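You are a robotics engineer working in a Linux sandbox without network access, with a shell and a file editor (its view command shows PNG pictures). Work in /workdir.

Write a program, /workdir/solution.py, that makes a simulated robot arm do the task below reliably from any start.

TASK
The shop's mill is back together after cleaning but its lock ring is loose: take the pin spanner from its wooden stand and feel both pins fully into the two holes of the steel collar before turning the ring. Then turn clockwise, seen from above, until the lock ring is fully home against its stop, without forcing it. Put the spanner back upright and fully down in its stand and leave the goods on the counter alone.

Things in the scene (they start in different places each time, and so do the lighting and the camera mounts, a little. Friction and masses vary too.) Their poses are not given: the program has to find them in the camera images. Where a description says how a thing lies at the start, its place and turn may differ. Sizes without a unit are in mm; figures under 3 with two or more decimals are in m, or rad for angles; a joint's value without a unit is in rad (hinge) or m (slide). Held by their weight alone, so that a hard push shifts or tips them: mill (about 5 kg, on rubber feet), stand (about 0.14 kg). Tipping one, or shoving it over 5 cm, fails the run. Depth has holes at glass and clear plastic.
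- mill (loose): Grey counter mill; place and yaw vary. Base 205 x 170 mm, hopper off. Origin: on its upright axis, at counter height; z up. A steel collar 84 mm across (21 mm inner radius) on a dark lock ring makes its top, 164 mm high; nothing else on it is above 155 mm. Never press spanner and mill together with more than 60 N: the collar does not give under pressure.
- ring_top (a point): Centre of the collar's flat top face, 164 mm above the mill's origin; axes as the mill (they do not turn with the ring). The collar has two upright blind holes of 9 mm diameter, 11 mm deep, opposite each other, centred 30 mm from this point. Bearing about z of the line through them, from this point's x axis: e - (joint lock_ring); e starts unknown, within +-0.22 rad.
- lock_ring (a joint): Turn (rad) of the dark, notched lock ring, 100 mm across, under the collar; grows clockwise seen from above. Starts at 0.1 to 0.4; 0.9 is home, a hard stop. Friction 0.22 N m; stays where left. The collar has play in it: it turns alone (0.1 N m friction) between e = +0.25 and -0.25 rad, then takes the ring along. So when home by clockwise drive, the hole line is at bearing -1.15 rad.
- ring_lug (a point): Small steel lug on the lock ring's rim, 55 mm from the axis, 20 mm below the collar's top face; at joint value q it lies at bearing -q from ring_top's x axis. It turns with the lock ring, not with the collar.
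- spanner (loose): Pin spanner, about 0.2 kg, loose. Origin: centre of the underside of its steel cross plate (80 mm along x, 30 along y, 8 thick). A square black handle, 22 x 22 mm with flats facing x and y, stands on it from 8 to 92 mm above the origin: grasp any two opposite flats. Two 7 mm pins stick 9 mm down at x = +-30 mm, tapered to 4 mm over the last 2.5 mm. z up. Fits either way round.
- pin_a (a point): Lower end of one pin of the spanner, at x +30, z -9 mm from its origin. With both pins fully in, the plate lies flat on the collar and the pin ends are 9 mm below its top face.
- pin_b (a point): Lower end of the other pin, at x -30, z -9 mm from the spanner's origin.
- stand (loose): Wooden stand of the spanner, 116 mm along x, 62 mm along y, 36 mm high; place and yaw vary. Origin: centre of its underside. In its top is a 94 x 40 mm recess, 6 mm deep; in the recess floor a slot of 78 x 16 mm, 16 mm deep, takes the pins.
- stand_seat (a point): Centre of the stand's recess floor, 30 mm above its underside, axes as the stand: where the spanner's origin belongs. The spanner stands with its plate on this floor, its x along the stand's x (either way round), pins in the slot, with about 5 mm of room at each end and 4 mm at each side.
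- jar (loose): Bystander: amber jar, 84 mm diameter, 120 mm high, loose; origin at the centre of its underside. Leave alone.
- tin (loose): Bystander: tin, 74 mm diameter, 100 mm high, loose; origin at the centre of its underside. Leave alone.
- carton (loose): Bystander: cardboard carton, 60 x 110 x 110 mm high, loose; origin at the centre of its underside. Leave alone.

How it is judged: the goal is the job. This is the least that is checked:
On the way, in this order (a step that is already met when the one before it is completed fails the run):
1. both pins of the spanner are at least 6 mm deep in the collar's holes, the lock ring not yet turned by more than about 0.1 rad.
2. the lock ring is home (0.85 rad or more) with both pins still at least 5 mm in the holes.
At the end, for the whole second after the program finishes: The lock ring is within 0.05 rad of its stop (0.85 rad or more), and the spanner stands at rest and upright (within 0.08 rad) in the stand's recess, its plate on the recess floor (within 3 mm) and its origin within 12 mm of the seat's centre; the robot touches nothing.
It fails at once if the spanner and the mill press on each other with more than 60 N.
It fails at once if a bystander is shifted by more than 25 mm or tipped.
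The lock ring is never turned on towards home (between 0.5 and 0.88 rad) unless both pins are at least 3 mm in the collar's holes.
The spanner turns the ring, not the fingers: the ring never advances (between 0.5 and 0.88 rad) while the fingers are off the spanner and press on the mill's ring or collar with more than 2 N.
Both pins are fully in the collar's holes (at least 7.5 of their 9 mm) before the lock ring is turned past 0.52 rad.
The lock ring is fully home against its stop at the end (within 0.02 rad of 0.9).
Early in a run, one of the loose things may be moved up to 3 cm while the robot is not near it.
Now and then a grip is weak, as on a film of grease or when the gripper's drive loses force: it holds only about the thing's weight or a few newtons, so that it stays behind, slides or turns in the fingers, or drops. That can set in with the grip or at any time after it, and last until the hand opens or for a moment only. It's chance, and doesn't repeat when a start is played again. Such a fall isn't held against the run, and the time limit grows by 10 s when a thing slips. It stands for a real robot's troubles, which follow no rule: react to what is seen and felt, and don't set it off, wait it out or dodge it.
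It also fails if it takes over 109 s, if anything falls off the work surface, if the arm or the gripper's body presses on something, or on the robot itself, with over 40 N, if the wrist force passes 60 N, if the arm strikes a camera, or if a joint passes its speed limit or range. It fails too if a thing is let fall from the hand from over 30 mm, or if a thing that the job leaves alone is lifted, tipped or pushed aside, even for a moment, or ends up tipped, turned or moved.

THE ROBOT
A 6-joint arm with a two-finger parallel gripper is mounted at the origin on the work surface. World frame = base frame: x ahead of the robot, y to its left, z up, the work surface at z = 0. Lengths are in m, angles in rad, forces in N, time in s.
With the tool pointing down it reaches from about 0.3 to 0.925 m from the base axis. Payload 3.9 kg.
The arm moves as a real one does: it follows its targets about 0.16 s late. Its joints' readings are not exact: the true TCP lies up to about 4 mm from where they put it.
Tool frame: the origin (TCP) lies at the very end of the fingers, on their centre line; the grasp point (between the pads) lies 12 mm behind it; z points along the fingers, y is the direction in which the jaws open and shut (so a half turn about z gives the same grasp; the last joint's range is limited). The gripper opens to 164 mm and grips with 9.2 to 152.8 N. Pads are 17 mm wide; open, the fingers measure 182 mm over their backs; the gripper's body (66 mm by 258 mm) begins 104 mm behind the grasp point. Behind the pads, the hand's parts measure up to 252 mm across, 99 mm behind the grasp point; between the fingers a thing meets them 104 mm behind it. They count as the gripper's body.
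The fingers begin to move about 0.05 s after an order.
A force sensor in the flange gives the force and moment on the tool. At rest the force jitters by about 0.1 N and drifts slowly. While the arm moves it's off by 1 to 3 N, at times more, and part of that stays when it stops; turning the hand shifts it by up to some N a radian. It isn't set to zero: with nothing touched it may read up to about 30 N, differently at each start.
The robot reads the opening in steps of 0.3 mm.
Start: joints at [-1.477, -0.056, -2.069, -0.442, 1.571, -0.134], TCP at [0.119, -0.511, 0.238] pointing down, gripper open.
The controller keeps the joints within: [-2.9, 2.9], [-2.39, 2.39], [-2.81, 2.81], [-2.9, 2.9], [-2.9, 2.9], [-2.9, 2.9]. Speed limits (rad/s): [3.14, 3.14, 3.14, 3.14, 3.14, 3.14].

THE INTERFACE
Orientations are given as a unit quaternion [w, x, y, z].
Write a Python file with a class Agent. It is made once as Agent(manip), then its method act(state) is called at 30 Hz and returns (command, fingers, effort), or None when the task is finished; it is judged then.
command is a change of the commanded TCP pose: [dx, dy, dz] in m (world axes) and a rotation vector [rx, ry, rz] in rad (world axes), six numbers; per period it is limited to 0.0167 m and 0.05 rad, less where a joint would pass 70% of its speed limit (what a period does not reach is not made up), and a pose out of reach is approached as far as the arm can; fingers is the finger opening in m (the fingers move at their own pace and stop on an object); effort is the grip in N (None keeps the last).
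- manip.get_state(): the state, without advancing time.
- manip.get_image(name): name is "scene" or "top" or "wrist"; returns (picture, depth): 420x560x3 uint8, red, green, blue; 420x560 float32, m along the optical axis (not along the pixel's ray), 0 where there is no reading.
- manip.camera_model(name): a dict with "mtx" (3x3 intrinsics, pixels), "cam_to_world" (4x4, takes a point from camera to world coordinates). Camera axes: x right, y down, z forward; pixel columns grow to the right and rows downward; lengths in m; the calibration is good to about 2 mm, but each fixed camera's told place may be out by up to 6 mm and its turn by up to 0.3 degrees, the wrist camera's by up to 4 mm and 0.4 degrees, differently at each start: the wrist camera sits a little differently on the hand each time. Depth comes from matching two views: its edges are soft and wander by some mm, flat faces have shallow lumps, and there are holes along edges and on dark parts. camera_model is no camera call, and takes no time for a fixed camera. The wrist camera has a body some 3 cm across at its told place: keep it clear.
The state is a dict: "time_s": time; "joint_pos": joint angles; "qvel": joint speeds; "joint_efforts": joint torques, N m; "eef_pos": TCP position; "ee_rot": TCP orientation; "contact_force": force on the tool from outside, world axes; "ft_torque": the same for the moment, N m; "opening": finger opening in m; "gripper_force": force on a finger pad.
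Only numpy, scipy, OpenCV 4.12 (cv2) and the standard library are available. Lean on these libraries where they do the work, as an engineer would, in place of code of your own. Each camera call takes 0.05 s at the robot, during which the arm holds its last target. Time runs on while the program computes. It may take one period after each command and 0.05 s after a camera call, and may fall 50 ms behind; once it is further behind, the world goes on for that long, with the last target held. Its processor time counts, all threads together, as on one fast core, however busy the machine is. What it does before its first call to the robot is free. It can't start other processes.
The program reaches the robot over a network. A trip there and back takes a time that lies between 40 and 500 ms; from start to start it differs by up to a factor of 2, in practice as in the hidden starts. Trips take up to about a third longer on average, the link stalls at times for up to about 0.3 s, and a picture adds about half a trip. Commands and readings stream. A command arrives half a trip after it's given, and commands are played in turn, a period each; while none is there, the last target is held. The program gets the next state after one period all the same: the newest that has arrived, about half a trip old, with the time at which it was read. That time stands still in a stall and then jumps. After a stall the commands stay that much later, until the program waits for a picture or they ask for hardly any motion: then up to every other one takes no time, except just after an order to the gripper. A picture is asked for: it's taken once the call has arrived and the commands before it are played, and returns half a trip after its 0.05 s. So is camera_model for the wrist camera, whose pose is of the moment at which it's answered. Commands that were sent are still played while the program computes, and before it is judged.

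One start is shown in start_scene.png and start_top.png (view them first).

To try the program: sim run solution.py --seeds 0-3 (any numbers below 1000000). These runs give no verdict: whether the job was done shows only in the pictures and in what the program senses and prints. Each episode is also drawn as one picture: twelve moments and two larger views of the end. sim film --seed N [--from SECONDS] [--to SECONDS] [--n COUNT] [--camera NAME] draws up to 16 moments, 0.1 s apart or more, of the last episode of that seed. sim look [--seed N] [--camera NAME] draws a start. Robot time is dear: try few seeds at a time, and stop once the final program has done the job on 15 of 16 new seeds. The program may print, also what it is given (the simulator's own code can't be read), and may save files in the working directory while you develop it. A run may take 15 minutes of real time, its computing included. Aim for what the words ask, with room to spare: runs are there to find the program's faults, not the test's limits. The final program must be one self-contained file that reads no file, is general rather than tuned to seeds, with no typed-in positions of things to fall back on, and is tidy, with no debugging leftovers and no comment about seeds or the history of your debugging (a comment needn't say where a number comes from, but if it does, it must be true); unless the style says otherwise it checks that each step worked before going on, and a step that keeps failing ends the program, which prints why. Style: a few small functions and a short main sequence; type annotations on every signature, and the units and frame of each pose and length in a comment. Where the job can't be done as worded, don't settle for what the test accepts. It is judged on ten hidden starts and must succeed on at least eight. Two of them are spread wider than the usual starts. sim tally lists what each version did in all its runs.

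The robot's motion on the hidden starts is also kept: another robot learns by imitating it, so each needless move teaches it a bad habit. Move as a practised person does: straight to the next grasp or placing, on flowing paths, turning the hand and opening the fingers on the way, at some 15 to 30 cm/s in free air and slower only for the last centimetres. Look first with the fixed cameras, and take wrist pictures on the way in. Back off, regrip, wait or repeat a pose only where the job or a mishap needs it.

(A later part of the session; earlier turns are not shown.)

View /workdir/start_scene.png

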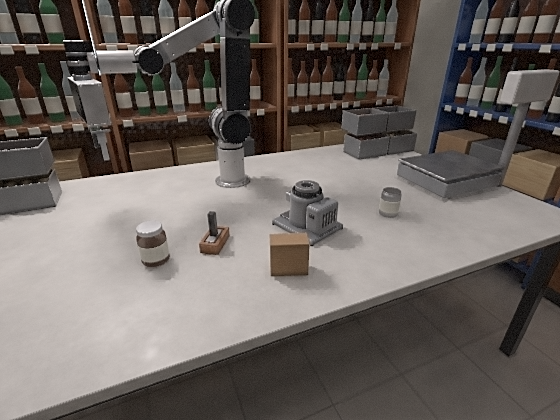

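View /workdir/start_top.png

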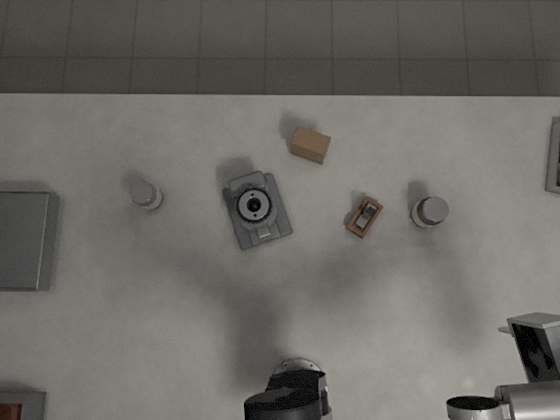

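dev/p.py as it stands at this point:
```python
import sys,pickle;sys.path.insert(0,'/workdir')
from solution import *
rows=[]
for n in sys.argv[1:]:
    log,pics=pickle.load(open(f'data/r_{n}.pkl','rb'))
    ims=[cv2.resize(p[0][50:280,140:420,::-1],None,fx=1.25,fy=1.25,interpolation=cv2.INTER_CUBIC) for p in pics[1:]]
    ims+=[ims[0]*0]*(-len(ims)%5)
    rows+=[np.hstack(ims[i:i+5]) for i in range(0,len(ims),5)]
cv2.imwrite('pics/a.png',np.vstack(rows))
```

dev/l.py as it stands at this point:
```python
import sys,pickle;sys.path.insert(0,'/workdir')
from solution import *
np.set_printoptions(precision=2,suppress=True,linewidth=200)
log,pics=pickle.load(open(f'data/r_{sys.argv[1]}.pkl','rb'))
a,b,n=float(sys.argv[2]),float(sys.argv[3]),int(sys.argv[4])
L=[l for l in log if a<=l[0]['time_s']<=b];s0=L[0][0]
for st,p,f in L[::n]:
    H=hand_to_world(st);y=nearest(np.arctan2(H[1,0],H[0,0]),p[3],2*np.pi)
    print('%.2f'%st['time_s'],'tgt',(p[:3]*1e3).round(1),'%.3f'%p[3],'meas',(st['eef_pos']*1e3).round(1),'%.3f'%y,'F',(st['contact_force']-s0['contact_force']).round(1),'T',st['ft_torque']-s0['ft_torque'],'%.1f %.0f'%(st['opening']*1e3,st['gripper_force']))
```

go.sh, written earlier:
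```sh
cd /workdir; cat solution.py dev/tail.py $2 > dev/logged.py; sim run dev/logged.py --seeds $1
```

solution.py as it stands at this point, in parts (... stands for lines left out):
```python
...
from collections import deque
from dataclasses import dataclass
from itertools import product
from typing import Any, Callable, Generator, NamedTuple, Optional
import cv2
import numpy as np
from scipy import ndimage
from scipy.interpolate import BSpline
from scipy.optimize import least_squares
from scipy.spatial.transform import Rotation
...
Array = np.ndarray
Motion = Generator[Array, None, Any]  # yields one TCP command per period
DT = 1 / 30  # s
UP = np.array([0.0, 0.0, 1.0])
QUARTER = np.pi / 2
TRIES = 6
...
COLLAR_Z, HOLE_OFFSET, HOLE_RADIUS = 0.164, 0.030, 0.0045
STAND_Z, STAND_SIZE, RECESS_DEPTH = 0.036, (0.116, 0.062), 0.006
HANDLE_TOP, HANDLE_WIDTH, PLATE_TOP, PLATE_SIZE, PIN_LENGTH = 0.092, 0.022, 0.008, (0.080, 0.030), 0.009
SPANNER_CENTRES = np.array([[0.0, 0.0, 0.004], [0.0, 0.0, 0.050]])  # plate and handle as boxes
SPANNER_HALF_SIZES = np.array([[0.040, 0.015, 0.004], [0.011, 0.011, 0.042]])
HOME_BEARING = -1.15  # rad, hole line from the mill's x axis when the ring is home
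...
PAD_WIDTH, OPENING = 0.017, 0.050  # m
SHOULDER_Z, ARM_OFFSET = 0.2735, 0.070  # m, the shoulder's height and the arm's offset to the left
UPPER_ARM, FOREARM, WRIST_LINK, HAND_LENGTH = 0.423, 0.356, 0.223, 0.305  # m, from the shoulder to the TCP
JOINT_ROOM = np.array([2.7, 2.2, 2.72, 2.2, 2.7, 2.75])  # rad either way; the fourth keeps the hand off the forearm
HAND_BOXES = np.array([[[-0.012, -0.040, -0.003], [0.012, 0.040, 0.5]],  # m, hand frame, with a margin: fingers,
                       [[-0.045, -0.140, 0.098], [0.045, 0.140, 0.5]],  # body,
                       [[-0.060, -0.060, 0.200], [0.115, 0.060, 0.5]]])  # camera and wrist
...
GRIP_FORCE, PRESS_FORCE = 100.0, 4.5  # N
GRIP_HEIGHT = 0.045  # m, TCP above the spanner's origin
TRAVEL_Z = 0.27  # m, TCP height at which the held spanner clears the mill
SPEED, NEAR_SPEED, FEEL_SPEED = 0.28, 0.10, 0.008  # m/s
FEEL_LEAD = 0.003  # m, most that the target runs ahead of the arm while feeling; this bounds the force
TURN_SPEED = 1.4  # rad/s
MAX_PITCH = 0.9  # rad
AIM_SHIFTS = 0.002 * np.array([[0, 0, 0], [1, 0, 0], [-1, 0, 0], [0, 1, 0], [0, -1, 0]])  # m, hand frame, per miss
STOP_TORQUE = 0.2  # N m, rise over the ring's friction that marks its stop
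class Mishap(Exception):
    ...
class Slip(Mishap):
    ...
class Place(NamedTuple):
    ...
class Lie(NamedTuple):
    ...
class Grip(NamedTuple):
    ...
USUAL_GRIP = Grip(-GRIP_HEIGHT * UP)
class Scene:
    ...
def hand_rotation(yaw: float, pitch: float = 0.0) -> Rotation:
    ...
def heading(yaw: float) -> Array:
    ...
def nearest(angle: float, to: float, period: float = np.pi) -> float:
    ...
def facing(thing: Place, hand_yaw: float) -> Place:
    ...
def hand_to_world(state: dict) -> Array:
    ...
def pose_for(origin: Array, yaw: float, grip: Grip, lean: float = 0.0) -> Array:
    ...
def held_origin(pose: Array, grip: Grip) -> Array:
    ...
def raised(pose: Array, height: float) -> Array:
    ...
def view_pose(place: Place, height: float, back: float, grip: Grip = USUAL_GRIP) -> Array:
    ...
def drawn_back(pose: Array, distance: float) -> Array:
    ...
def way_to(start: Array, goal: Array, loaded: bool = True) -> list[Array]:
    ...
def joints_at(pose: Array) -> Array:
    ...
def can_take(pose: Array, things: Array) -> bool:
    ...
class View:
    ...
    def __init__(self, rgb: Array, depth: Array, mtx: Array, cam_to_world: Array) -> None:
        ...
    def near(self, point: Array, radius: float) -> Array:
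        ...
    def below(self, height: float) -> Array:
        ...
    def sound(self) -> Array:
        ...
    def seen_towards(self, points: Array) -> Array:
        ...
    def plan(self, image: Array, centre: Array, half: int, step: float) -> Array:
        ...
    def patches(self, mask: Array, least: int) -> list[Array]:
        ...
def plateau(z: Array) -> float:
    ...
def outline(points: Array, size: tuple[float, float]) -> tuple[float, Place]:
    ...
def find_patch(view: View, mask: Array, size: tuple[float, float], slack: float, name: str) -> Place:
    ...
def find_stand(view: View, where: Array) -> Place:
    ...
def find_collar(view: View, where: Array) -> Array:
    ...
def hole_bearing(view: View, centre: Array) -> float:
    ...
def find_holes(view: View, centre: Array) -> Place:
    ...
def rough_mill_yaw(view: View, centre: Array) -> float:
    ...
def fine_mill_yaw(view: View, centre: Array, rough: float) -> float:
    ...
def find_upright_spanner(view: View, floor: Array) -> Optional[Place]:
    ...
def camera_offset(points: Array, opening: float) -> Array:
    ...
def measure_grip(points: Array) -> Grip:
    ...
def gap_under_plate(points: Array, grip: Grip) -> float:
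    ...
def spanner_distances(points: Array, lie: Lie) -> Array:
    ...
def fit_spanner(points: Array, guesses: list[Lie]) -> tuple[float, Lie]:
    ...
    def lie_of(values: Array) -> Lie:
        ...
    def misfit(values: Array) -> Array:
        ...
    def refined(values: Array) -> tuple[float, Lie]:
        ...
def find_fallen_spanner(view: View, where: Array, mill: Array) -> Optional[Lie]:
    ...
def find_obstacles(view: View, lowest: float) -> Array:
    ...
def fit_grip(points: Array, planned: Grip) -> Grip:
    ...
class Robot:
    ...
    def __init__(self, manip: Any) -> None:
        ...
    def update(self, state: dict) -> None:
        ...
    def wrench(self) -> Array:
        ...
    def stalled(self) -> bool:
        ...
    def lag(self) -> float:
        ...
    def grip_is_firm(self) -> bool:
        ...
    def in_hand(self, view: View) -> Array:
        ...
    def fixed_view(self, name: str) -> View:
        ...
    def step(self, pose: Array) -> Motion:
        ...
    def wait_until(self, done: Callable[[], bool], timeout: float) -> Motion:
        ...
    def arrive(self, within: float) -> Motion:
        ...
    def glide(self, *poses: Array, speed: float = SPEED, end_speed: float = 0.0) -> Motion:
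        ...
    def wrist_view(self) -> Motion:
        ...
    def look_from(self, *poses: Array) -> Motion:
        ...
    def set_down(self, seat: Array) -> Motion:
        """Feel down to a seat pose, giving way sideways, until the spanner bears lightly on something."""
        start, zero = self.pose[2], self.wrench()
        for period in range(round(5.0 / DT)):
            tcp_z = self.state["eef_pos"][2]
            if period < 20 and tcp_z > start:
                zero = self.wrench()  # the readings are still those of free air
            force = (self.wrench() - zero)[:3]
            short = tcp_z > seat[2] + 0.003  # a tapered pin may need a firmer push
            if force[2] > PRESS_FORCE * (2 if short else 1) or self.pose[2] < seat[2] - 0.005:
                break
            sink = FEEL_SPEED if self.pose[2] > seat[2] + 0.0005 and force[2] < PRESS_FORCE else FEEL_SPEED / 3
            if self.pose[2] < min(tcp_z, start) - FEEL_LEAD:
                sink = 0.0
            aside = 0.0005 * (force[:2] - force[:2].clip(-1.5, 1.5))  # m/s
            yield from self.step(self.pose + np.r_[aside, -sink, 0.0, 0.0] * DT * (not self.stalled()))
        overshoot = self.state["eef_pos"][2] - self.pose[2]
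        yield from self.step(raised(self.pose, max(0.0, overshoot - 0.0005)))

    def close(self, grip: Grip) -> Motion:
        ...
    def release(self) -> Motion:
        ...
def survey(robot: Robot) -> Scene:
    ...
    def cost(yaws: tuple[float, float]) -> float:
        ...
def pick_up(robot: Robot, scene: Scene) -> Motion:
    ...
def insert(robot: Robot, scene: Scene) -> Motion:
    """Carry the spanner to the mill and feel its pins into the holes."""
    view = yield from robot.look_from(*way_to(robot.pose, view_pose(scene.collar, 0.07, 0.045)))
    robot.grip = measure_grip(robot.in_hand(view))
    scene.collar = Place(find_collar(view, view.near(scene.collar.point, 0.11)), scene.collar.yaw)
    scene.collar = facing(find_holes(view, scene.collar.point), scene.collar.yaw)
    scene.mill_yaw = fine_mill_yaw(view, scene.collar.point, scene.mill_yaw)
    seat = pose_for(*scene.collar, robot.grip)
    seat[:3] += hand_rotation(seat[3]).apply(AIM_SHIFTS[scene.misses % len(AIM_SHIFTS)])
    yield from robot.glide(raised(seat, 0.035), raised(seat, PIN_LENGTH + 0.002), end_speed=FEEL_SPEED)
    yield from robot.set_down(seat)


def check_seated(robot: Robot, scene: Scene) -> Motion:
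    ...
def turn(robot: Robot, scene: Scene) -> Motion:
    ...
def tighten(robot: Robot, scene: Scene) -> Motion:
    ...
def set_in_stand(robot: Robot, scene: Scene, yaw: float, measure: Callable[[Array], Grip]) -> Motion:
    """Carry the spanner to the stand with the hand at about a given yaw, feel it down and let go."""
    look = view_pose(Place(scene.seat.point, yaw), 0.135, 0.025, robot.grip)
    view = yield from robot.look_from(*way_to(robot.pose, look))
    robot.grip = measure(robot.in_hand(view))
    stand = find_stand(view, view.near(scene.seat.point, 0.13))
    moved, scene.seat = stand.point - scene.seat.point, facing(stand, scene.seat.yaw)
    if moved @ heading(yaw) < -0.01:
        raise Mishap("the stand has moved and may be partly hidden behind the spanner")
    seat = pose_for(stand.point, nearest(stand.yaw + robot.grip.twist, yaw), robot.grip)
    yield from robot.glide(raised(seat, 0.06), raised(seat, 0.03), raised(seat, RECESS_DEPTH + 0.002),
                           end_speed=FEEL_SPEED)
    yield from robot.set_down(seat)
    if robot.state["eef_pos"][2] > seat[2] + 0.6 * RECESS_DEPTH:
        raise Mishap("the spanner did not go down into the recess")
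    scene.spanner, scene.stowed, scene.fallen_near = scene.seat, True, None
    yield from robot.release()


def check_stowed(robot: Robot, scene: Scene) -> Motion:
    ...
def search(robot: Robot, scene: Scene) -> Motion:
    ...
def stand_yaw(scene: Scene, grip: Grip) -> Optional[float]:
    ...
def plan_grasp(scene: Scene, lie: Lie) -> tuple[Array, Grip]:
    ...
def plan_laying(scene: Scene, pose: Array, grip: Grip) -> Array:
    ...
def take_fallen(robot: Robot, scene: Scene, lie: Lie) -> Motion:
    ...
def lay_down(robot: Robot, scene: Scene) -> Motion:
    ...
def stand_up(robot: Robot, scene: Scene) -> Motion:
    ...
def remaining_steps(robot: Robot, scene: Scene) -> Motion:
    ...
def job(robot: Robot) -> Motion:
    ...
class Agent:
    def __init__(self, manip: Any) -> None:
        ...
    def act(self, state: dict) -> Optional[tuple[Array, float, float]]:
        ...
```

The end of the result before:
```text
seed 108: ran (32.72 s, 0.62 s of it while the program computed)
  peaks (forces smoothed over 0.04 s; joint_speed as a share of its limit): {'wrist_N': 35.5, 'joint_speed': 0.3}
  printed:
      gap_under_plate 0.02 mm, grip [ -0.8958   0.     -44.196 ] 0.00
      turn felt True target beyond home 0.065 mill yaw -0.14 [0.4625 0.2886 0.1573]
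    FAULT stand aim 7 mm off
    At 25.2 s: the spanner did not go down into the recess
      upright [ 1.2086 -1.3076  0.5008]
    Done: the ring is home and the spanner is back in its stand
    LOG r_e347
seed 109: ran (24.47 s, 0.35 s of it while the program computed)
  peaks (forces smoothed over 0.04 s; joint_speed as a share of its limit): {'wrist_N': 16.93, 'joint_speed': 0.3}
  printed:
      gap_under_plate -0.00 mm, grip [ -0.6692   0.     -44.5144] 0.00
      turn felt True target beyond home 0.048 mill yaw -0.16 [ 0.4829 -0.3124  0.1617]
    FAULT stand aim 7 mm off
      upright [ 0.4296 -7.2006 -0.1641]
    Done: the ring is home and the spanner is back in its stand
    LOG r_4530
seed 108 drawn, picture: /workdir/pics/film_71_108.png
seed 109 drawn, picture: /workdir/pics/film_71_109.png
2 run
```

```bash
cd /workdir; python3 dev/p.py 4530 e347; sim run solution.py --seeds 200-207 | grep -v drawn
```

View /workdir/pics/a.png

```text
seed 200: ran (24.58 s, 0.24 s of it while the program computed)
  peaks (forces smoothed over 0.04 s; joint_speed as a share of its limit): {'wrist_N': 13.87, 'joint_speed': 0.47}
  printed:
    Done: the ring is home and the spanner is back in its stand
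seed 201: ran (23.06 s, 0.3 s of it while the program computed)
  peaks (forces smoothed over 0.04 s; joint_speed as a share of its limit): {'wrist_N': 15.91, 'joint_speed': 0.42}
  printed:
    Done: the ring is home and the spanner is back in its stand
seed 202: ran (25.72 s, 0.05 s of it while the program computed)
  peaks (forces smoothed over 0.04 s; joint_speed as a share of its limit): {'wrist_N': 15.06, 'joint_speed': 0.44}
  printed:
    Done: the ring is home and the spanner is back in its stand
seed 203: ran (24.79 s, 0.29 s of it while the program computed)
  peaks (forces smoothed over 0.04 s; joint_speed as a share of its limit): {'wrist_N': 11.54, 'joint_speed': 0.51}
  printed:
    Done: the ring is home and the spanner is back in its stand
seed 204: ran (22.82 s, 0.09 s of it while the program computed)
  peaks (forces smoothed over 0.04 s; joint_speed as a share of its limit): {'wrist_N': 13.29, 'joint_speed': 0.36}
  printed:
    Done: the ring is home and the spanner is back in its stand
seed 205: ran (21.76 s, 0.12 s of it while the program computed)
  peaks (forces smoothed over 0.04 s; joint_speed as a share of its limit): {'wrist_N': 19.37, 'joint_speed': 0.47}
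  printed:
    Done: the ring is home and the spanner is back in its stand
seed 206: ran (24.07 s, 0.17 s of it while the program computed)
  peaks (forces smoothed over 0.04 s; joint_speed as a share of its limit): {'wrist_N': 13.35, 'joint_speed': 0.53}
  printed:
    Done: the ring is home and the spanner is back in its stand
seed 207: ran (22.71 s)
  peaks (forces smoothed over 0.04 s; joint_speed as a share of its limit): {'wrist_N': 12.36, 'joint_speed': 0.39}
  printed:
    Done: the ring is home and the spanner is back in its stand
8 run
```

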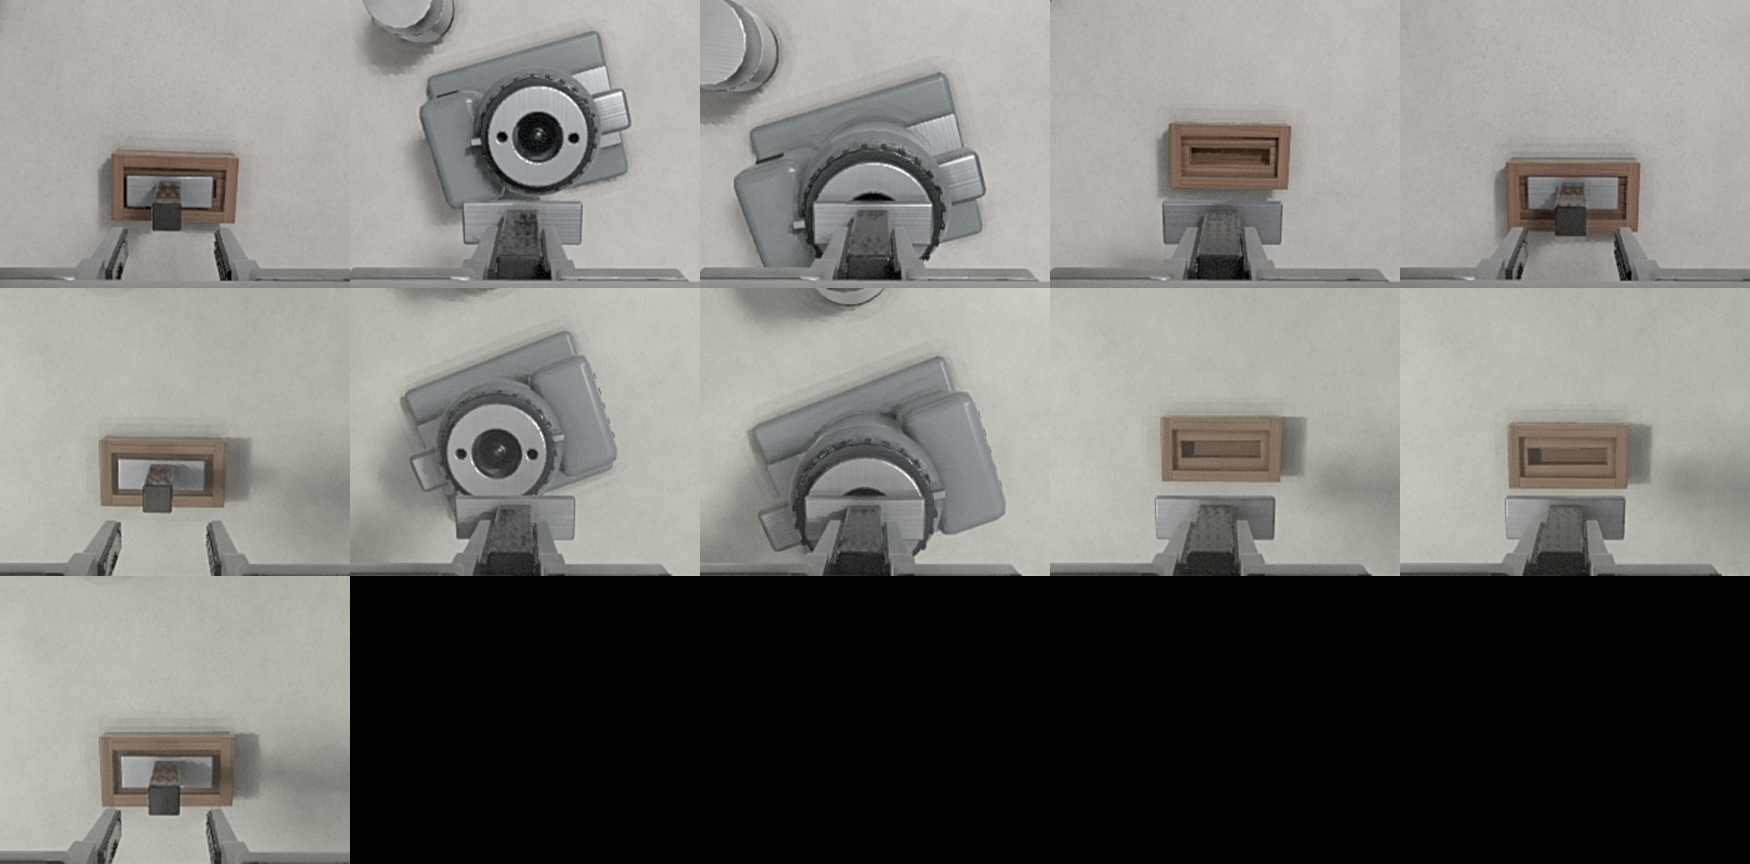

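```bash
cd /workdir; sim run solution.py --seeds 208-215 | grep -v drawn; python3 dev/l.py e347 17 25.5 9 | cut -c1-150; cat > dev/t12.py <<'E'
import sys,pickle;sys.path.insert(0,'/workdir')
from solution import *
o=[]
for n,c,y in(('a38a',[0.4653,0.1527,0.1636],-.41),('c00f',[0.4652,0.1527,0.1637],-.41),('ca54',[0.5888,-0.1066,0.1604],.14),('3b40',[0.4875,-0.1191,0.1637],-.38)):
    log,pics=pickle.load(open(f'data/r_{n}.pkl','rb'));c=np.array(c)
    for p in pics[4:]:
        if abs(p[2][0,0]-339)<2 and np.linalg.norm(p[4]['eef_pos'][:2]-c[:2])<.05 and p[4]['opening']>.04:
            v=View(*p[:4]);y=fine_mill_yaw(v,c,y);im=v.plan(p[0],c-.018*UP,200,.0004)[...,::-1].copy()
            for a,col in((-.9,(0,0,255)),(-.8,(0,200,0))):
                cv2.line(im,(200+heading(y+a)[:2]*158).astype(int),(200+heading(y+a)[:2]*200).astype(int),col,1)
            o.append(im[::-1]);break
cv2.imwrite('pics/a.png',np.hstack(o))
E
python3 dev/t12.py; sim tally | tail -3
```

View /workdir/pics/a.png

```text
seed 208: ran (22.77 s, 0.44 s of it while the program computed)
  peaks (forces smoothed over 0.04 s; joint_speed as a share of its limit): {'wrist_N': 11.21, 'joint_speed': 0.54}
  printed:
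    Done: the ring is home and the spanner is back in its stand
seed 209: ran (25.05 s, 0.06 s of it while the program computed)
  peaks (forces smoothed over 0.04 s; joint_speed as a share of its limit): {'wrist_N': 16.15, 'joint_speed': 0.29}
  printed:
    Done: the ring is home and the spanner is back in its stand
seed 210: ran (24.27 s, 0.1 s of it while the program computed)
  peaks (forces smoothed over 0.04 s; joint_speed as a share of its limit): {'wrist_N': 16.53, 'joint_speed': 0.33}
  printed:
    Done: the ring is home and the spanner is back in its stand
seed 211: ran (23.0 s, 0.31 s of it while the program computed)
  peaks (forces smoothed over 0.04 s; joint_speed as a share of its limit): {'wrist_N': 12.17, 'joint_speed': 0.4}
  printed:
    Done: the ring is home and the spanner is back in its stand
seed 212: ran (24.79 s, 0.18 s of it while the program computed)
  peaks (forces smoothed over 0.04 s; joint_speed as a share of its limit): {'wrist_N': 14.02, 'joint_speed': 0.32}
  printed:
    Done: the ring is home and the spanner is back in its stand
seed 213: ran (26.07 s, 0.31 s of it while the program computed)
  peaks (forces smoothed over 0.04 s; joint_speed as a share of its limit): {'wrist_N': 17.39, 'joint_speed': 0.31}
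  printed:
    Done: the ring is home and the spanner is back in its stand
seed 214: ran (24.09 s, 0.06 s of it while the program computed)
  peaks (forces smoothed over 0.04 s; joint_speed as a share of its limit): {'wrist_N': 12.4, 'joint_speed': 0.27}
  printed:
    Done: the ring is home and the spanner is back in its stand
seed 215: ran (24.6 s, 0.26 s of it while the program computed)
  peaks (forces smoothed over 0.04 s; joint_speed as a share of its limit): {'wrist_N': 15.53, 'joint_speed': 0.41}
  printed:
    Done: the ring is home and the spanner is back in its stand
8 run
17.03 tgt [444.8   0.1 258.6] -0.427 meas [452.6 105.3 271.5] -0.171 F [0. 0. 0.] T [0. 0. 0.] 21.6 100
17.33 tgt [439.6 -82.6 244.4] -0.627 meas [447.   22.  261.9] -0.374 F [0.6 1.5 1.3] T [-0.01 -0.02 -0.03] 21.6 100
17.62 tgt [ 434.4 -164.5  227.8] -0.826 meas [442.1 -58.4 249.5] -0.569 F [0.6 0.3 0.2] T [-0.02 -0.02 -0.03] 21.6 100
17.93 tgt [ 430.3 -229.1  213.3] -0.983 meas [ 437.1 -140.6  233.6] -0.769 F [0.6 0.7 1.4] T [-0.09 -0.04 -0.04] 21.6 100
18.23 tgt [ 427.9 -266.6  204.6] -1.074 meas [ 431.4 -212.8  216.4] -0.946 F [1.6 1.8 0.4] T [-0.16 -0.03 -0.05] 21.6 100
18.53 tgt [ 427.3 -276.   202.3] -1.097 meas [ 428.5 -257.9  206.3] -1.054 F [ 1.5 -1.1 -1.3] T [-0.14 -0.03 -0.07] 21.6 100
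19.22 tgt [ 428.3 -278.   196.2] -1.097 meas [ 427.4 -275.7  202.3] -1.097 F [ 1.6  1.2 -0.6] T [-0.05 -0.04 -0.07] 21.6 100
19.52 tgt [ 435.5 -295.5  147.3] -1.098 meas [ 428.7 -277.5  200.9] -1.098 F [1.9 2.  2.2] T [-0.02 -0.05 -0.06] 21.6 100
19.82 tgt [ 439.1 -304.4   97.9] -1.098 meas [ 434.2 -290.8  164.3] -1.098 F [2.5 0.6 0.9] T [-0.04 -0.05 -0.07] 21.6 100
20.12 tgt [ 439.1 -304.4   75.3] -1.098 meas [ 439.2 -304.3  110.3] -1.099 F [ 2.1  0.1 -1.4] T [-0.08 -0.07 -0.07] 21.6 100
20.43 tgt [ 439.1 -304.4   72.7] -1.098 meas [ 439.3 -304.9   79.4] -1.098 F [ 2.3  1.  -1. ] T [-0.06 -0.04 -0.07] 21.6 100
20.73 tgt [ 439.1 -304.4   71.6] -1.098 meas [ 441.3 -306.8   76.4] -1.098 F [-3.6  5.2 27.8] T [ 1.25  1.54 -0.06] 21.6 100
21.03 tgt [ 439.1 -304.4   71.6] -1.098 meas [ 442.5 -308.    76.4] -1.098 F [-3.3  5.6 35.8] T [ 1.39  1.54 -0.06] 21.6 100
21.32 tgt [ 439.1 -304.4   71.6] -1.098 meas [ 442.5 -308.    76.3] -1.098 F [-3.6  5.5 36.1] T [ 1.41  1.6  -0.06] 21.6 100
21.63 tgt [ 439.1 -304.4   71.6] -1.098 meas [ 442.6 -308.    76.4] -1.098 F [-3.5  5.6 36.3] T [ 1.4   1.59 -0.05] 21.6 100
21.93 tgt [ 439.1 -304.4   71.6] -1.098 meas [ 442.6 -308.    76.4] -1.098 F [-3.4  5.8 36.2] T [ 1.41  1.61 -0.06] 21.6 100
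22.23 tgt [ 439.1 -304.4   71.6] -1.098 meas [ 442.5 -308.    76.3] -1.098 F [-3.6  5.6 36.3] T [ 1.42  1.59 -0.06] 21.6 100
22.52 tgt [ 439.1 -304.4   71.6] -1.098 meas [ 442.6 -308.    76.4] -1.098 F [-3.2  5.6 36.2] T [ 1.42  1.6  -0.05] 21.6 100
22.82 tgt [ 439.1 -304.4   71.6] -1.098 meas [ 442.6 -308.    76.3] -1.098 F [-3.4  5.9 36.3] T [ 1.42  1.59 -0.05] 21.6 100
23.12 tgt [ 439.1 -304.4   71.6] -1.098 meas [ 442.6 -308.    76.4] -1.098 F [-3.5  5.6 36.1] T [ 1.41  1.6  -0.04] 21.6 100
23.43 tgt [ 439.1 -304.4   71.6] -1.098 meas [ 442.6 -308.    76.4] -1.098 F [-3.5  5.7 36.2] T [ 1.4   1.6  -0.05] 21.6 100
23.73 tgt [ 439.1 -304.4   71.6] -1.098 meas [ 442.6 -308.    76.3] -1.098 F [-3.3  6.  35.9] T [ 1.41  1.6  -0.06] 21.6 100
24.03 tgt [ 439.1 -304.4   71.6] -1.098 meas [ 442.6 -308.    76.4] -1.098 F [-3.6  5.5 36.1] T [ 1.42  1.6  -0.05] 21.6 100
24.33 tgt [ 439.1 -304.4   71.6] -1.098 meas [ 442.6 -308.    76.4] -1.098 F [-3.5  5.4 36.1] T [ 1.42  1.59 -0.06] 21.6 100
24.62 tgt [ 439.1 -304.4   71.6] -1.098 meas [ 442.6 -308.    76.3] -1.098 F [-3.5  5.4 36.4] T [ 1.42  1.6  -0.06] 21.6 100
24.93 tgt [ 439.1 -304.4   71.6] -1.098 meas [ 442.6 -308.    76.3] -1.098 F [-3.5  5.8 36. ] T [ 1.41  1.6  -0.05] 21.6 100
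25.23 tgt [ 439.1 -304.4   76.5] -1.098 meas [ 442.6 -308.    76.4] -1.098 F [-3.3  5.4 36.2] T [ 1.41  1.61 -0.06] 21.6 100
version 15, dev/logged.py: 4 runs, on seeds 108; peak wrist force 17 N, highest fall 0 mm, largest shift of a thing to be left alone 0 mm
version 16, dev/logged.py: 2 runs, on seeds 108-109; peak wrist force 36 N, highest fall 0 mm, largest shift of a thing to be left alone 0 mm
version 17, solution.py as it stands: 16 runs, on seeds 200-215; peak wrist force 19 N, highest fall 0 mm, largest shift of a thing to be left alone 0 mm
```

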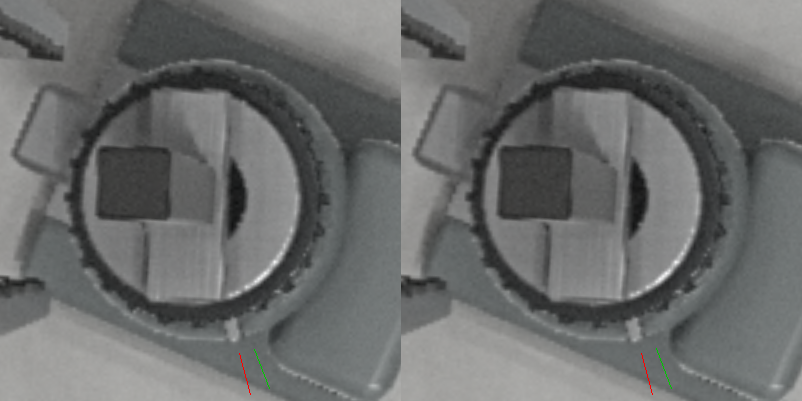

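```bash
cd /workdir; python3 - <<'E'
s=open('solution.py').read()
def rep(a,b,n=1):
    global s
    assert s.count(a)==n,(a,s.count(a))
    s=s.replace(a,b)
rep("raised(seat, RECESS_DEPTH + 0.002)","raised(seat, PIN_LENGTH + 0.002)")
rep("        start, zero = self.pose[2], self.wrench()\n","        start, zero = self.pose[2], self.wrench()\n        drift = zero - 5.0, zero + 5.0  # N, the range in which a reading may still be the sensor's own error\n")
rep("zero = self.wrench()  # the readings","zero = self.wrench().clip(*drift)  # the readings")
open('solution.py','w').write(s)
E
awk 'length>120{print FILENAME": "FNR}' solution.py; bash dev/go.sh 108 dev/rim.py | grep -v drawn; sim run solution.py --seeds 300-307 | grep -v 'drawn\|printed'
```

```text
seed 108: ran (29.97 s, 0.46 s of it while the program computed)
  peaks (forces smoothed over 0.04 s; joint_speed as a share of its limit): {'wrist_N': 21.62, 'joint_speed': 0.3}
  printed:
      gap_under_plate 0.02 mm, grip [ -1.9664   0.     -44.0953] 0.00
    Taking a fresh hold on the spanner
      gap_under_plate 0.02 mm, grip [ -0.1183   0.     -44.7331] 0.00
      turn felt True target beyond home 0.067 mill yaw -0.14 [0.4625 0.2886 0.1573]
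    FAULT stand aim 7 mm off
    At 22.1 s: the spanner did not go down into the recess
      upright [ 1.1908 -1.1513  0.1737]
    Done: the ring is home and the spanner is back in its stand
    LOG r_983a
1 run
seed 300: ran (23.62 s, 0.34 s of it while the program computed)
  peaks (forces smoothed over 0.04 s; joint_speed as a share of its limit): {'wrist_N': 12.43, 'joint_speed': 0.27}
    Done: the ring is home and the spanner is back in its stand
seed 301: ran (33.23 s, 1.56 s of it while the program computed)
  peaks (forces smoothed over 0.04 s; joint_speed as a share of its limit): {'wrist_N': 1.44, 'joint_speed': 0.35}
    At 4.3 s: the spanner does not stand where it was
    At 8.3 s: the spanner is nowhere to be seen
    At 14.0 s: the spanner is nowhere to be seen
    At 19.8 s: the spanner is nowhere to be seen
    At 25.8 s: the spanner is nowhere to be seen
    At 31.8 s: the spanner is nowhere to be seen
    Stopped: 6 tries failed
seed 302: ran (27.14 s, 0.13 s of it while the program computed)
  peaks (forces smoothed over 0.04 s; joint_speed as a share of its limit): {'wrist_N': 16.04, 'joint_speed': 0.25}
    Done: the ring is home and the spanner is back in its stand
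seed 303: ran (23.72 s, 0.31 s of it while the program computed)
  peaks (forces smoothed over 0.04 s; joint_speed as a share of its limit): {'wrist_N': 14.48, 'joint_speed': 0.3}
    Done: the ring is home and the spanner is back in its stand
seed 304: ran (25.18 s, 0.33 s of it while the program computed)
  peaks (forces smoothed over 0.04 s; joint_speed as a share of its limit): {'wrist_N': 15.53, 'joint_speed': 0.34}
    Done: the ring is home and the spanner is back in its stand
seed 305: ran (23.84 s, 0.16 s of it while the program computed)
  peaks (forces smoothed over 0.04 s; joint_speed as a share of its limit): {'wrist_N': 14.45, 'joint_speed': 0.33}
    Done: the ring is home and the spanner is back in its stand
seed 306: ran (25.16 s, 0.19 s of it while the program computed)
  peaks (forces smoothed over 0.04 s; joint_speed as a share of its limit): {'wrist_N': 12.21, 'joint_speed': 0.37}
    Done: the ring is home and the spanner is back in its stand
seed 307: ran (22.2 s, 0.06 s of it while the program computed)
  peaks (forces smoothed over 0.04 s; joint_speed as a share of its limit): {'wrist_N': 33.35, 'joint_speed': 0.45}
    Done: the ring is home and the spanner is back in its stand
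8 run
```

```bash
cd /workdir; bash dev/go.sh 301 > /tmp/o; grep -v upright /tmp/o; n=$(grep -o 'LOG r_....' /tmp/o | cut -c7-); echo $n > /tmp/n; python3 - <<E
import sys,pickle;sys.path.insert(0,'/workdir')
from solution import *
log,pics=pickle.load(open('data/r_$n.pkl','rb'));o=[]
for p in pics[:3]:
    v=View(*p[:4]);h=cv2.applyColorMap(np.nan_to_num(v.height/.2*255).clip(0,255).astype('u1'),cv2.COLORMAP_JET);h[p[1]==0]=0
    o.append(np.vstack([p[0][:300,:,::-1],h[:300],np.dstack([v.wood,v.dark,v.dark])[:300].astype('u1')*255]))
cv2.imwrite('pics/a.png',np.hstack(o))
E
bash dev/go.sh 307 | grep -v drawn
```

View /workdir/pics/a.png

```text
seed 301: ran (27.77 s, 0.53 s of it while the program computed)
  peaks (forces smoothed over 0.04 s; joint_speed as a share of its limit): {'wrist_N': 16.28, 'joint_speed': 0.41}
  printed:
      gap_under_plate 8.35 mm, grip [  0.4657   0.     -44.5963] 0.00
    At 10.3 s: the pins are not fully in the holes
      gap_under_plate 8.19 mm, grip [  0.719    0.     -44.7011] 0.00
    At 13.6 s: the pins are not fully in the holes
      gap_under_plate 8.02 mm, grip [  0.3749   0.     -44.6906] 0.00
    At 16.7 s: the pins are not fully in the holes
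      gap_under_plate 8.58 mm, grip [  0.372    0.     -44.6072] 0.00
    At 19.8 s: the pins are not fully in the holes
      gap_under_plate 7.93 mm, grip [  0.717    0.     -44.6798] 0.00
    At 23.1 s: the pins are not fully in the holes
      gap_under_plate 8.05 mm, grip [  0.6795   0.     -44.6354] 0.00
    At 26.4 s: the pins are not fully in the holes
    Stopped: 6 tries failed
    LOG r_ad7b
seed 301 drawn, picture: /workdir/pics/film_97_301.png
1 run
seed 307: ran (23.88 s, 0.24 s of it while the program computed)
  peaks (forces smoothed over 0.04 s; joint_speed as a share of its limit): {'wrist_N': 13.02, 'joint_speed': 0.46}
  printed:
      gap_under_plate -0.29 mm, grip [ -1.2691   0.     -44.6055] 0.00
      turn felt True target beyond home 0.076 mill yaw 0.36 [0.5345 0.1582 0.1606]
      upright [ 0.1242 -0.5926 -0.2031]
    Done: the ring is home and the spanner is back in its stand
    LOG r_f85c
1 run
```

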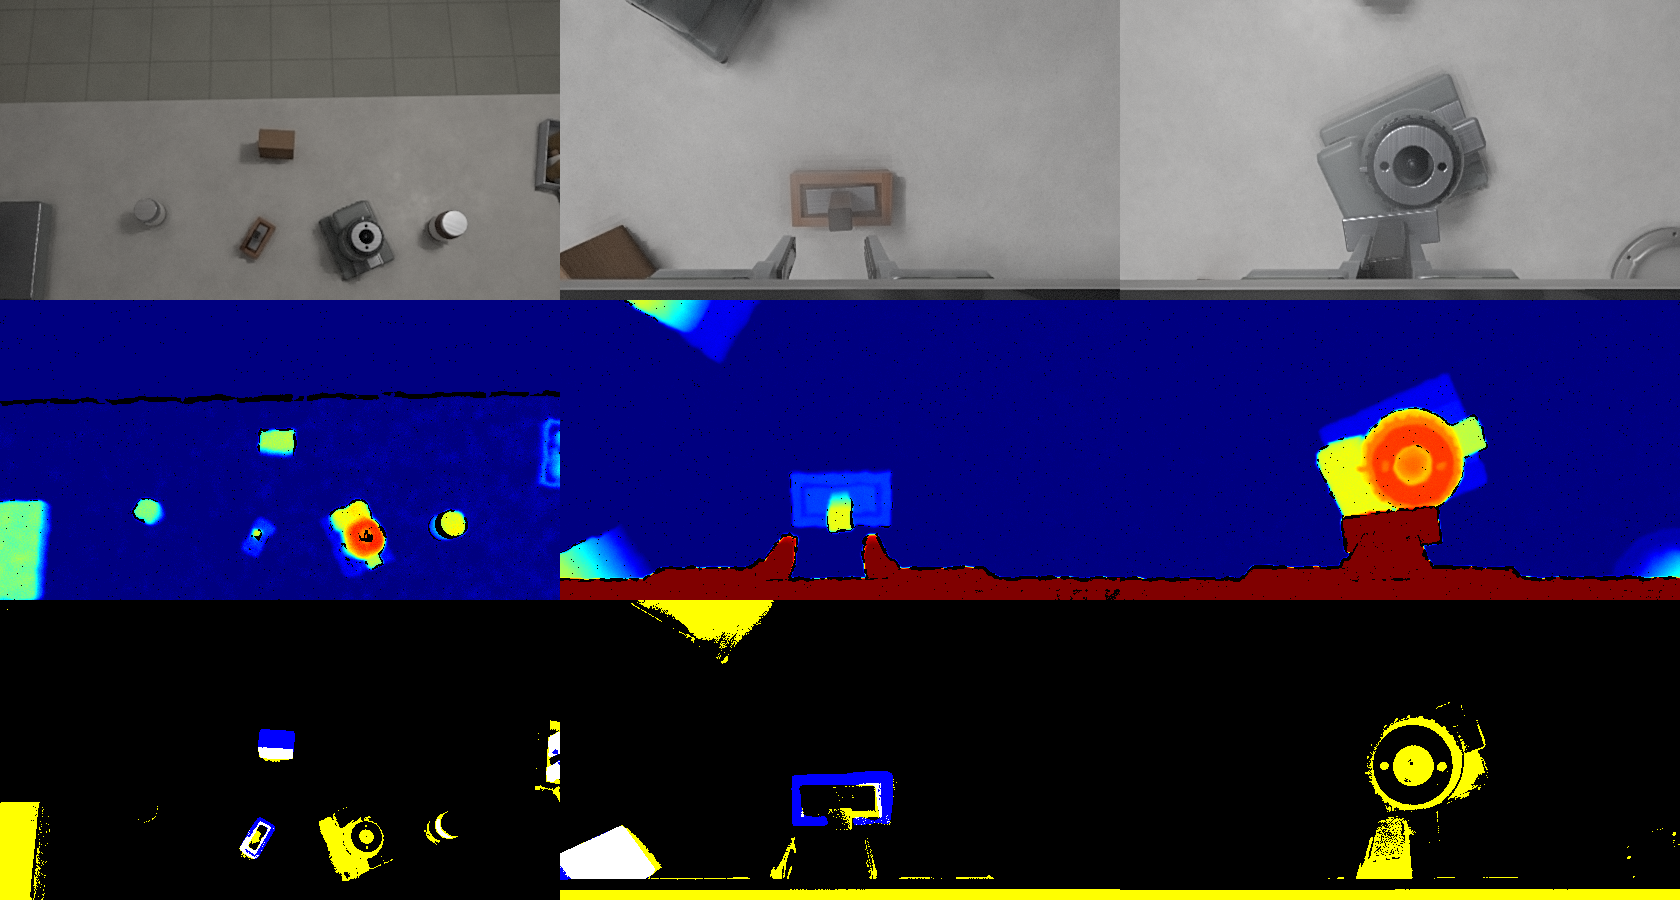

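```bash
cd /workdir; python3 dev/l.py ad7b 4.5 14 6 | cut -c1-160; python3 - <<E
import sys,pickle;sys.path.insert(0,'/workdir')
from solution import *
log,pics=pickle.load(open('data/r_ad7b.pkl','rb'))
o=[cv2.resize(p[0][140:285,210:360,::-1],None,fx=3.6,fy=3.6,interpolation=cv2.INTER_CUBIC) for p in pics[1:7]]
cv2.imwrite('pics/a.png',np.vstack([np.hstack(o[:3]),np.hstack(o[3:])]))
E
```

View /workdir/pics/a.png

```text
4.50 tgt [448.9 109.9 137.3] -2.222 meas [456.9 110.2 177.4] -2.149 F [0. 0. 0.] T [0. 0. 0.] 50.0 0
4.69 tgt [448.9 109.9 102.5] -2.222 meas [452.6 110.2 155.5] -2.197 F [-0.7 -0.5 -1.8] T [-0.01  0.07 -0.01] 50.0 0
4.89 tgt [448.9 109.9  80.3] -2.222 meas [450.4 110.2 119.4] -2.220 F [ 0.4 -0.  -3.3] T [0.   0.06 0.02] 50.0 0
5.10 tgt [448.9 109.9  71.1] -2.222 meas [449.8 110.1  90.2] -2.222 F [-0.3  0.7 -3. ] T [-0.01  0.08  0.03] 50.0 0
5.30 tgt [448.9 109.9  71.1] -2.222 meas [449.6 110.1  75.1] -2.222 F [ 0.1 -0.1 -3.4] T [-0.    0.06  0.03] 50.0 0
5.49 tgt [448.9 109.9  71.1] -2.222 meas [449.4 110.1  71.6] -2.222 F [-0.6 -0.2 -2.3] T [-0.02  0.05  0.01] 37.3 0
5.70 tgt [448.9 109.9  75.1] -2.222 meas [449.6 110.2  71.5] -2.222 F [-1.6  0.1  0.7] T [ 0.21  0.31 -0.  ] 22.2 94
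5.89 tgt [448.9 109.9 101.1] -2.222 meas [449.1 110.1  71.6] -2.222 F [ 0.3  1.1 -4.6] T [ 0.04 -0.04  0.  ] 22.2 94
6.10 tgt [448.9 109.9 150.4] -2.222 meas [447.6 110.   85.3] -2.222 F [-0.5 -0.  -5.8] T [0.01 0.06 0.02] 22.2 94
6.29 tgt [448.9 109.9 206.4] -2.222 meas [448.2 110.  120.8] -2.222 F [ 0.6  0.7 -6.6] T [ 0.02  0.07 -0.  ] 22.2 94
6.49 tgt [448.4 100.2 260.3] -2.199 meas [449.1 110.1 174. ] -2.222 F [-1.4  0.5 -7. ] T [ 0.02  0.04 -0.01] 22.2 94
6.69 tgt [445.9  49.8 280.5] -2.082 meas [449.1 108.6 229.6] -2.217 F [ 0.6  2.  -4.6] T [ 0.3   0.06 -0.01] 22.2 94
6.90 tgt [443.1  -6.1 280.7] -1.952 meas [447.7  76.1 271. ] -2.139 F [-1.5  2.  -2.3] T [ 0.16  0.04 -0.01] 22.2 94
7.10 tgt [440.4 -60.8 280.7] -1.825 meas [445.3  23.  279.5] -2.016 F [-0.   2.3 -5.6] T [ 0.05 -0.   -0.03] 22.2 94
7.30 tgt [ 438.2 -105.1  280.7] -1.722 meas [442.6 -32.4 280.4] -1.888 F [ 0.5  0.4 -4.7] T [ 0.01 -0.03 -0.04] 22.2 94
7.49 tgt [ 436.6 -137.   280.7] -1.648 meas [438.9 -79.8 279.4] -1.777 F [ 0.3 -1.6 -5.9] T [ 0.   -0.01 -0.09] 22.2 94
7.70 tgt [ 435.6 -156.5  280.7] -1.602 meas [ 436.8 -119.7  279.4] -1.684 F [-1.  -2.4 -4.4] T [ 0.   -0.04 -0.09] 22.2 94
7.89 tgt [ 435.3 -162.5  280.7] -1.588 meas [ 435.5 -144.6  279.4] -1.626 F [-0.2 -2.2 -5.1] T [ 0.03 -0.03 -0.1 ] 22.2 94
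8.10 tgt [ 435.1 -162.2  280. ] -1.588 meas [ 435.  -158.7  279.7] -1.594 F [-1.6 -1.5 -5. ] T [ 0.03 -0.05 -0.09] 22.2 94
8.62 tgt [ 429.3 -174.5  268.2] -1.593 meas [ 435.6 -162.3  280.6] -1.588 F [-0.4 -0.8 -5.2] T [ 0.21 -0.03 -0.11] 22.2 94
8.82 tgt [ 419.7 -194.9  244.2] -1.602 meas [ 433.3 -169.2  275.7] -1.591 F [ 1.2 -0.  -3.9] T [ 0.25 -0.09 -0.07] 22.2 94
9.01 tgt [ 415.1 -204.6  225. ] -1.605 meas [ 424.8 -186.2  256.5] -1.598 F [ 0.5 -1.1 -5.3] T [ 0.1  -0.02 -0.09] 22.2 94
9.22 tgt [ 414.4 -206.   216.3] -1.606 meas [ 417.5 -201.2  234.6] -1.604 F [-1.  -2.6 -5. ] T [ 0.05 -0.03 -0.12] 22.2 94
9.41 tgt [ 414.4 -206.   214.7] -1.606 meas [ 415.  -205.9  220.5] -1.606 F [-0.8 -1.  -5.8] T [ 0.09 -0.04 -0.1 ] 22.2 94
9.61 tgt [ 414.4 -206.   213.1] -1.606 meas [ 414.8 -206.6  216.2] -1.606 F [-0.4 -0.9 -4.2] T [ 0.12 -0.08 -0.1 ] 22.2 94
9.82 tgt [ 414.4 -206.   211.5] -1.606 meas [ 414.8 -206.5  214.3] -1.606 F [-0.6 -0.7 -4.8] T [ 0.13 -0.08 -0.1 ] 22.2 94
10.02 tgt [ 414.4 -206.   210.6] -1.606 meas [ 415.3 -207.   213.6] -1.606 F [-2.2  0.5  6.2] T [ 0.6   0.81 -0.16] 22.2 93
10.51 tgt [ 414.4 -205.8  219.7] -1.606 meas [ 415.4 -207.2  213.6] -1.606 F [-0.3 -1.5  5.6] T [-0.21 -0.09 -0.07] 22.2 94
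10.71 tgt [ 414.6 -200.7  248.6] -1.606 meas [ 414.2 -206.4  214.4] -1.606 F [-0.7 -1.3 -6.5] T [ 0.15 -0.05 -0.1 ] 22.2 94
10.91 tgt [ 415.3 -182.2  271.1] -1.606 meas [ 413.8 -204.7  233.4] -1.606 F [-1.1 -1.2 -5.4] T [ 0.03 -0.04 -0.1 ] 22.2 94
11.10 tgt [ 415.9 -165.6  275.4] -1.606 meas [ 414.7 -193.8  259.8] -1.607 F [ 0.5 -2.3 -4.6] T [ 0.07 -0.05 -0.11] 22.2 94
11.31 tgt [ 416.  -161.7  275.5] -1.606 meas [ 415.5 -174.4  273. ] -1.606 F [-0.  -0.6 -5. ] T [ 0.21 -0.07 -0.13] 22.2 94
11.79 tgt [ 416.4 -164.3  275. ] -1.606 meas [ 416.5 -162.7  276.3] -1.606 F [ 0.1 -1.2 -4.5] T [ 0.13 -0.07 -0.11] 22.2 94
12.00 tgt [ 415.5 -180.7  260.3] -1.601 meas [ 416.2 -162.4  275.7] -1.606 F [-0.3 -0.  -5.2] T [ 0.24 -0.03 -0.1 ] 22.2 94
12.20 tgt [ 414.4 -200.   236.9] -1.595 meas [ 416.  -171.6  267.9] -1.602 F [ 0.3 -0.9 -4.5] T [ 0.2  -0.06 -0.09] 22.2 94
12.40 tgt [ 414.  -206.6  220.4] -1.593 meas [ 414.8 -190.7  247.6] -1.597 F [-0.8 -0.1 -4.6] T [ 0.06 -0.06 -0.09] 22.2 94
12.60 tgt [ 414.  -207.   215.5] -1.593 meas [ 413.9 -203.   227.6] -1.594 F [-0.4 -1.4 -4.7] T [ 0.05 -0.03 -0.09] 22.2 94
12.80 tgt [ 414.  -207.   213.9] -1.593 meas [ 413.7 -206.   217.1] -1.593 F [-0.4 -1.3 -5. ] T [ 0.11 -0.06 -0.11] 22.2 94
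13.00 tgt [ 414.  -207.   212.3] -1.593 meas [ 413.9 -206.4  214.6] -1.593 F [-0.7 -1.2 -4.8] T [ 0.14 -0.04 -0.11] 22.2 94
13.20 tgt [ 414.  -207.   211.1] -1.593 meas [ 414.4 -206.8  213.7] -1.593 F [-2.1  0.3  5.1] T [ 0.48  0.67 -0.14] 22.2 94
13.62 tgt [ 414.  -206.9  217. ] -1.593 meas [ 414.8 -207.3  213.3] -1.593 F [-0.9 -0.8 11.3] T [ 0.21  0.5  -0.12] 22.2 94
13.82 tgt [ 414.1 -203.4  242.7] -1.593 meas [ 414.3 -206.9  213.9] -1.592 F [ 0.6 -2.  -0. ] T [-0.06 -0.24 -0.1 ] 22.2 94
```

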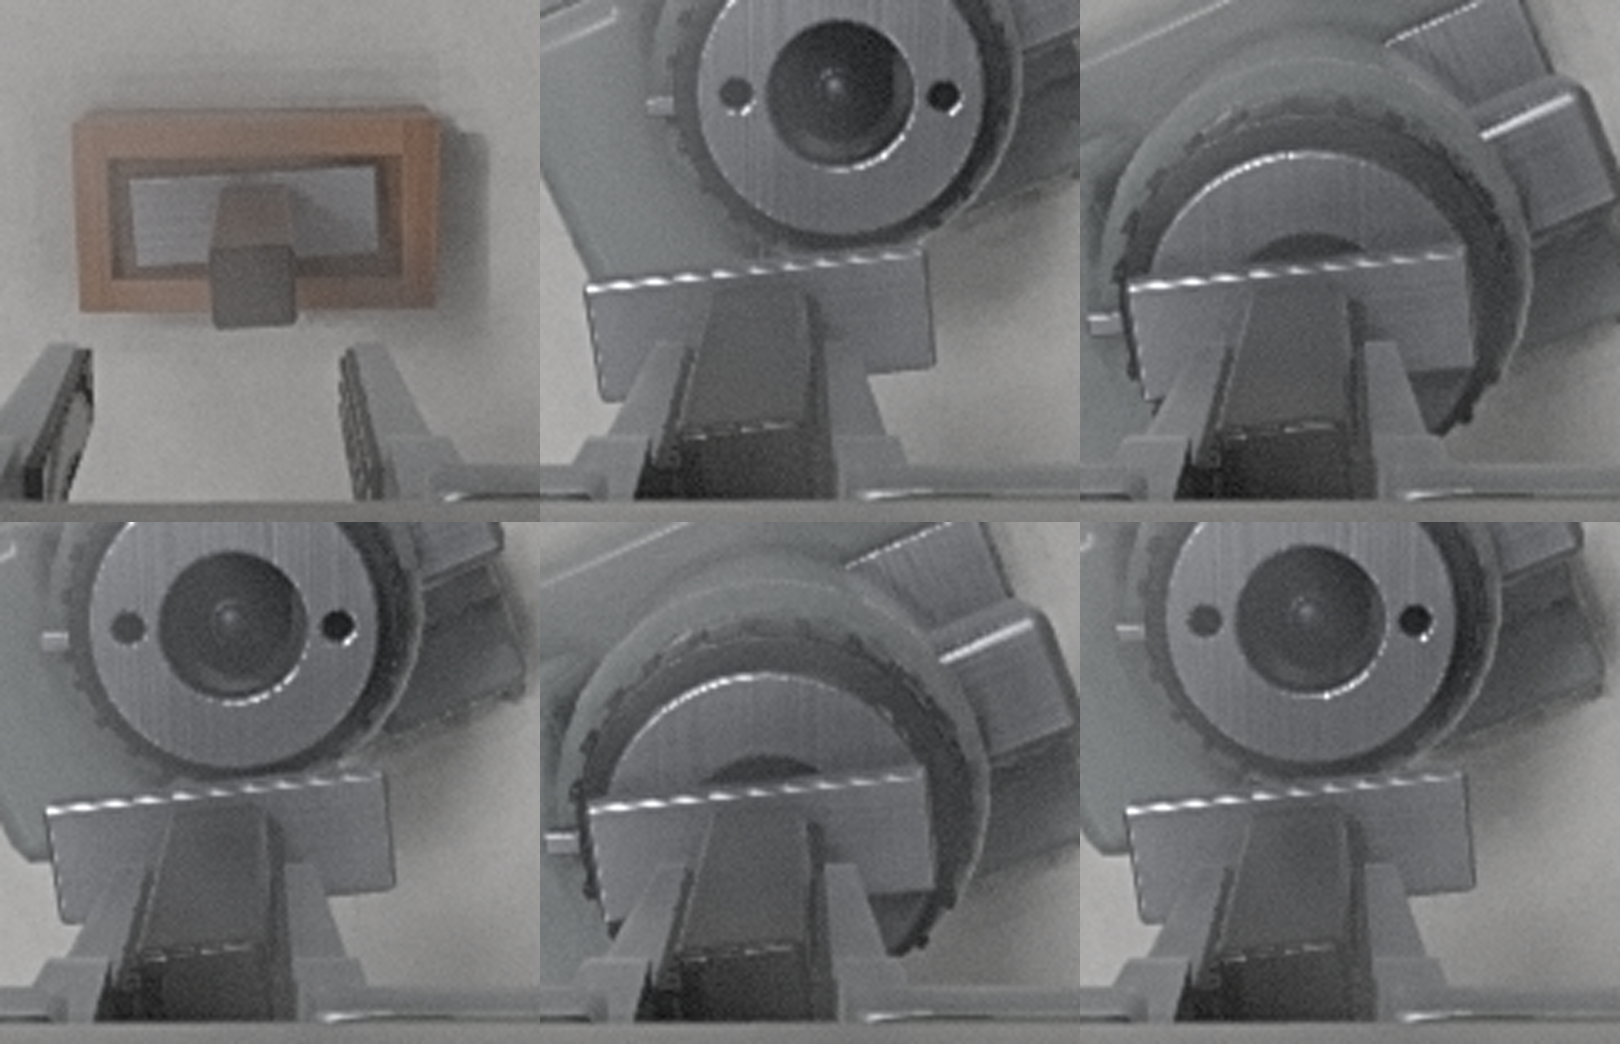

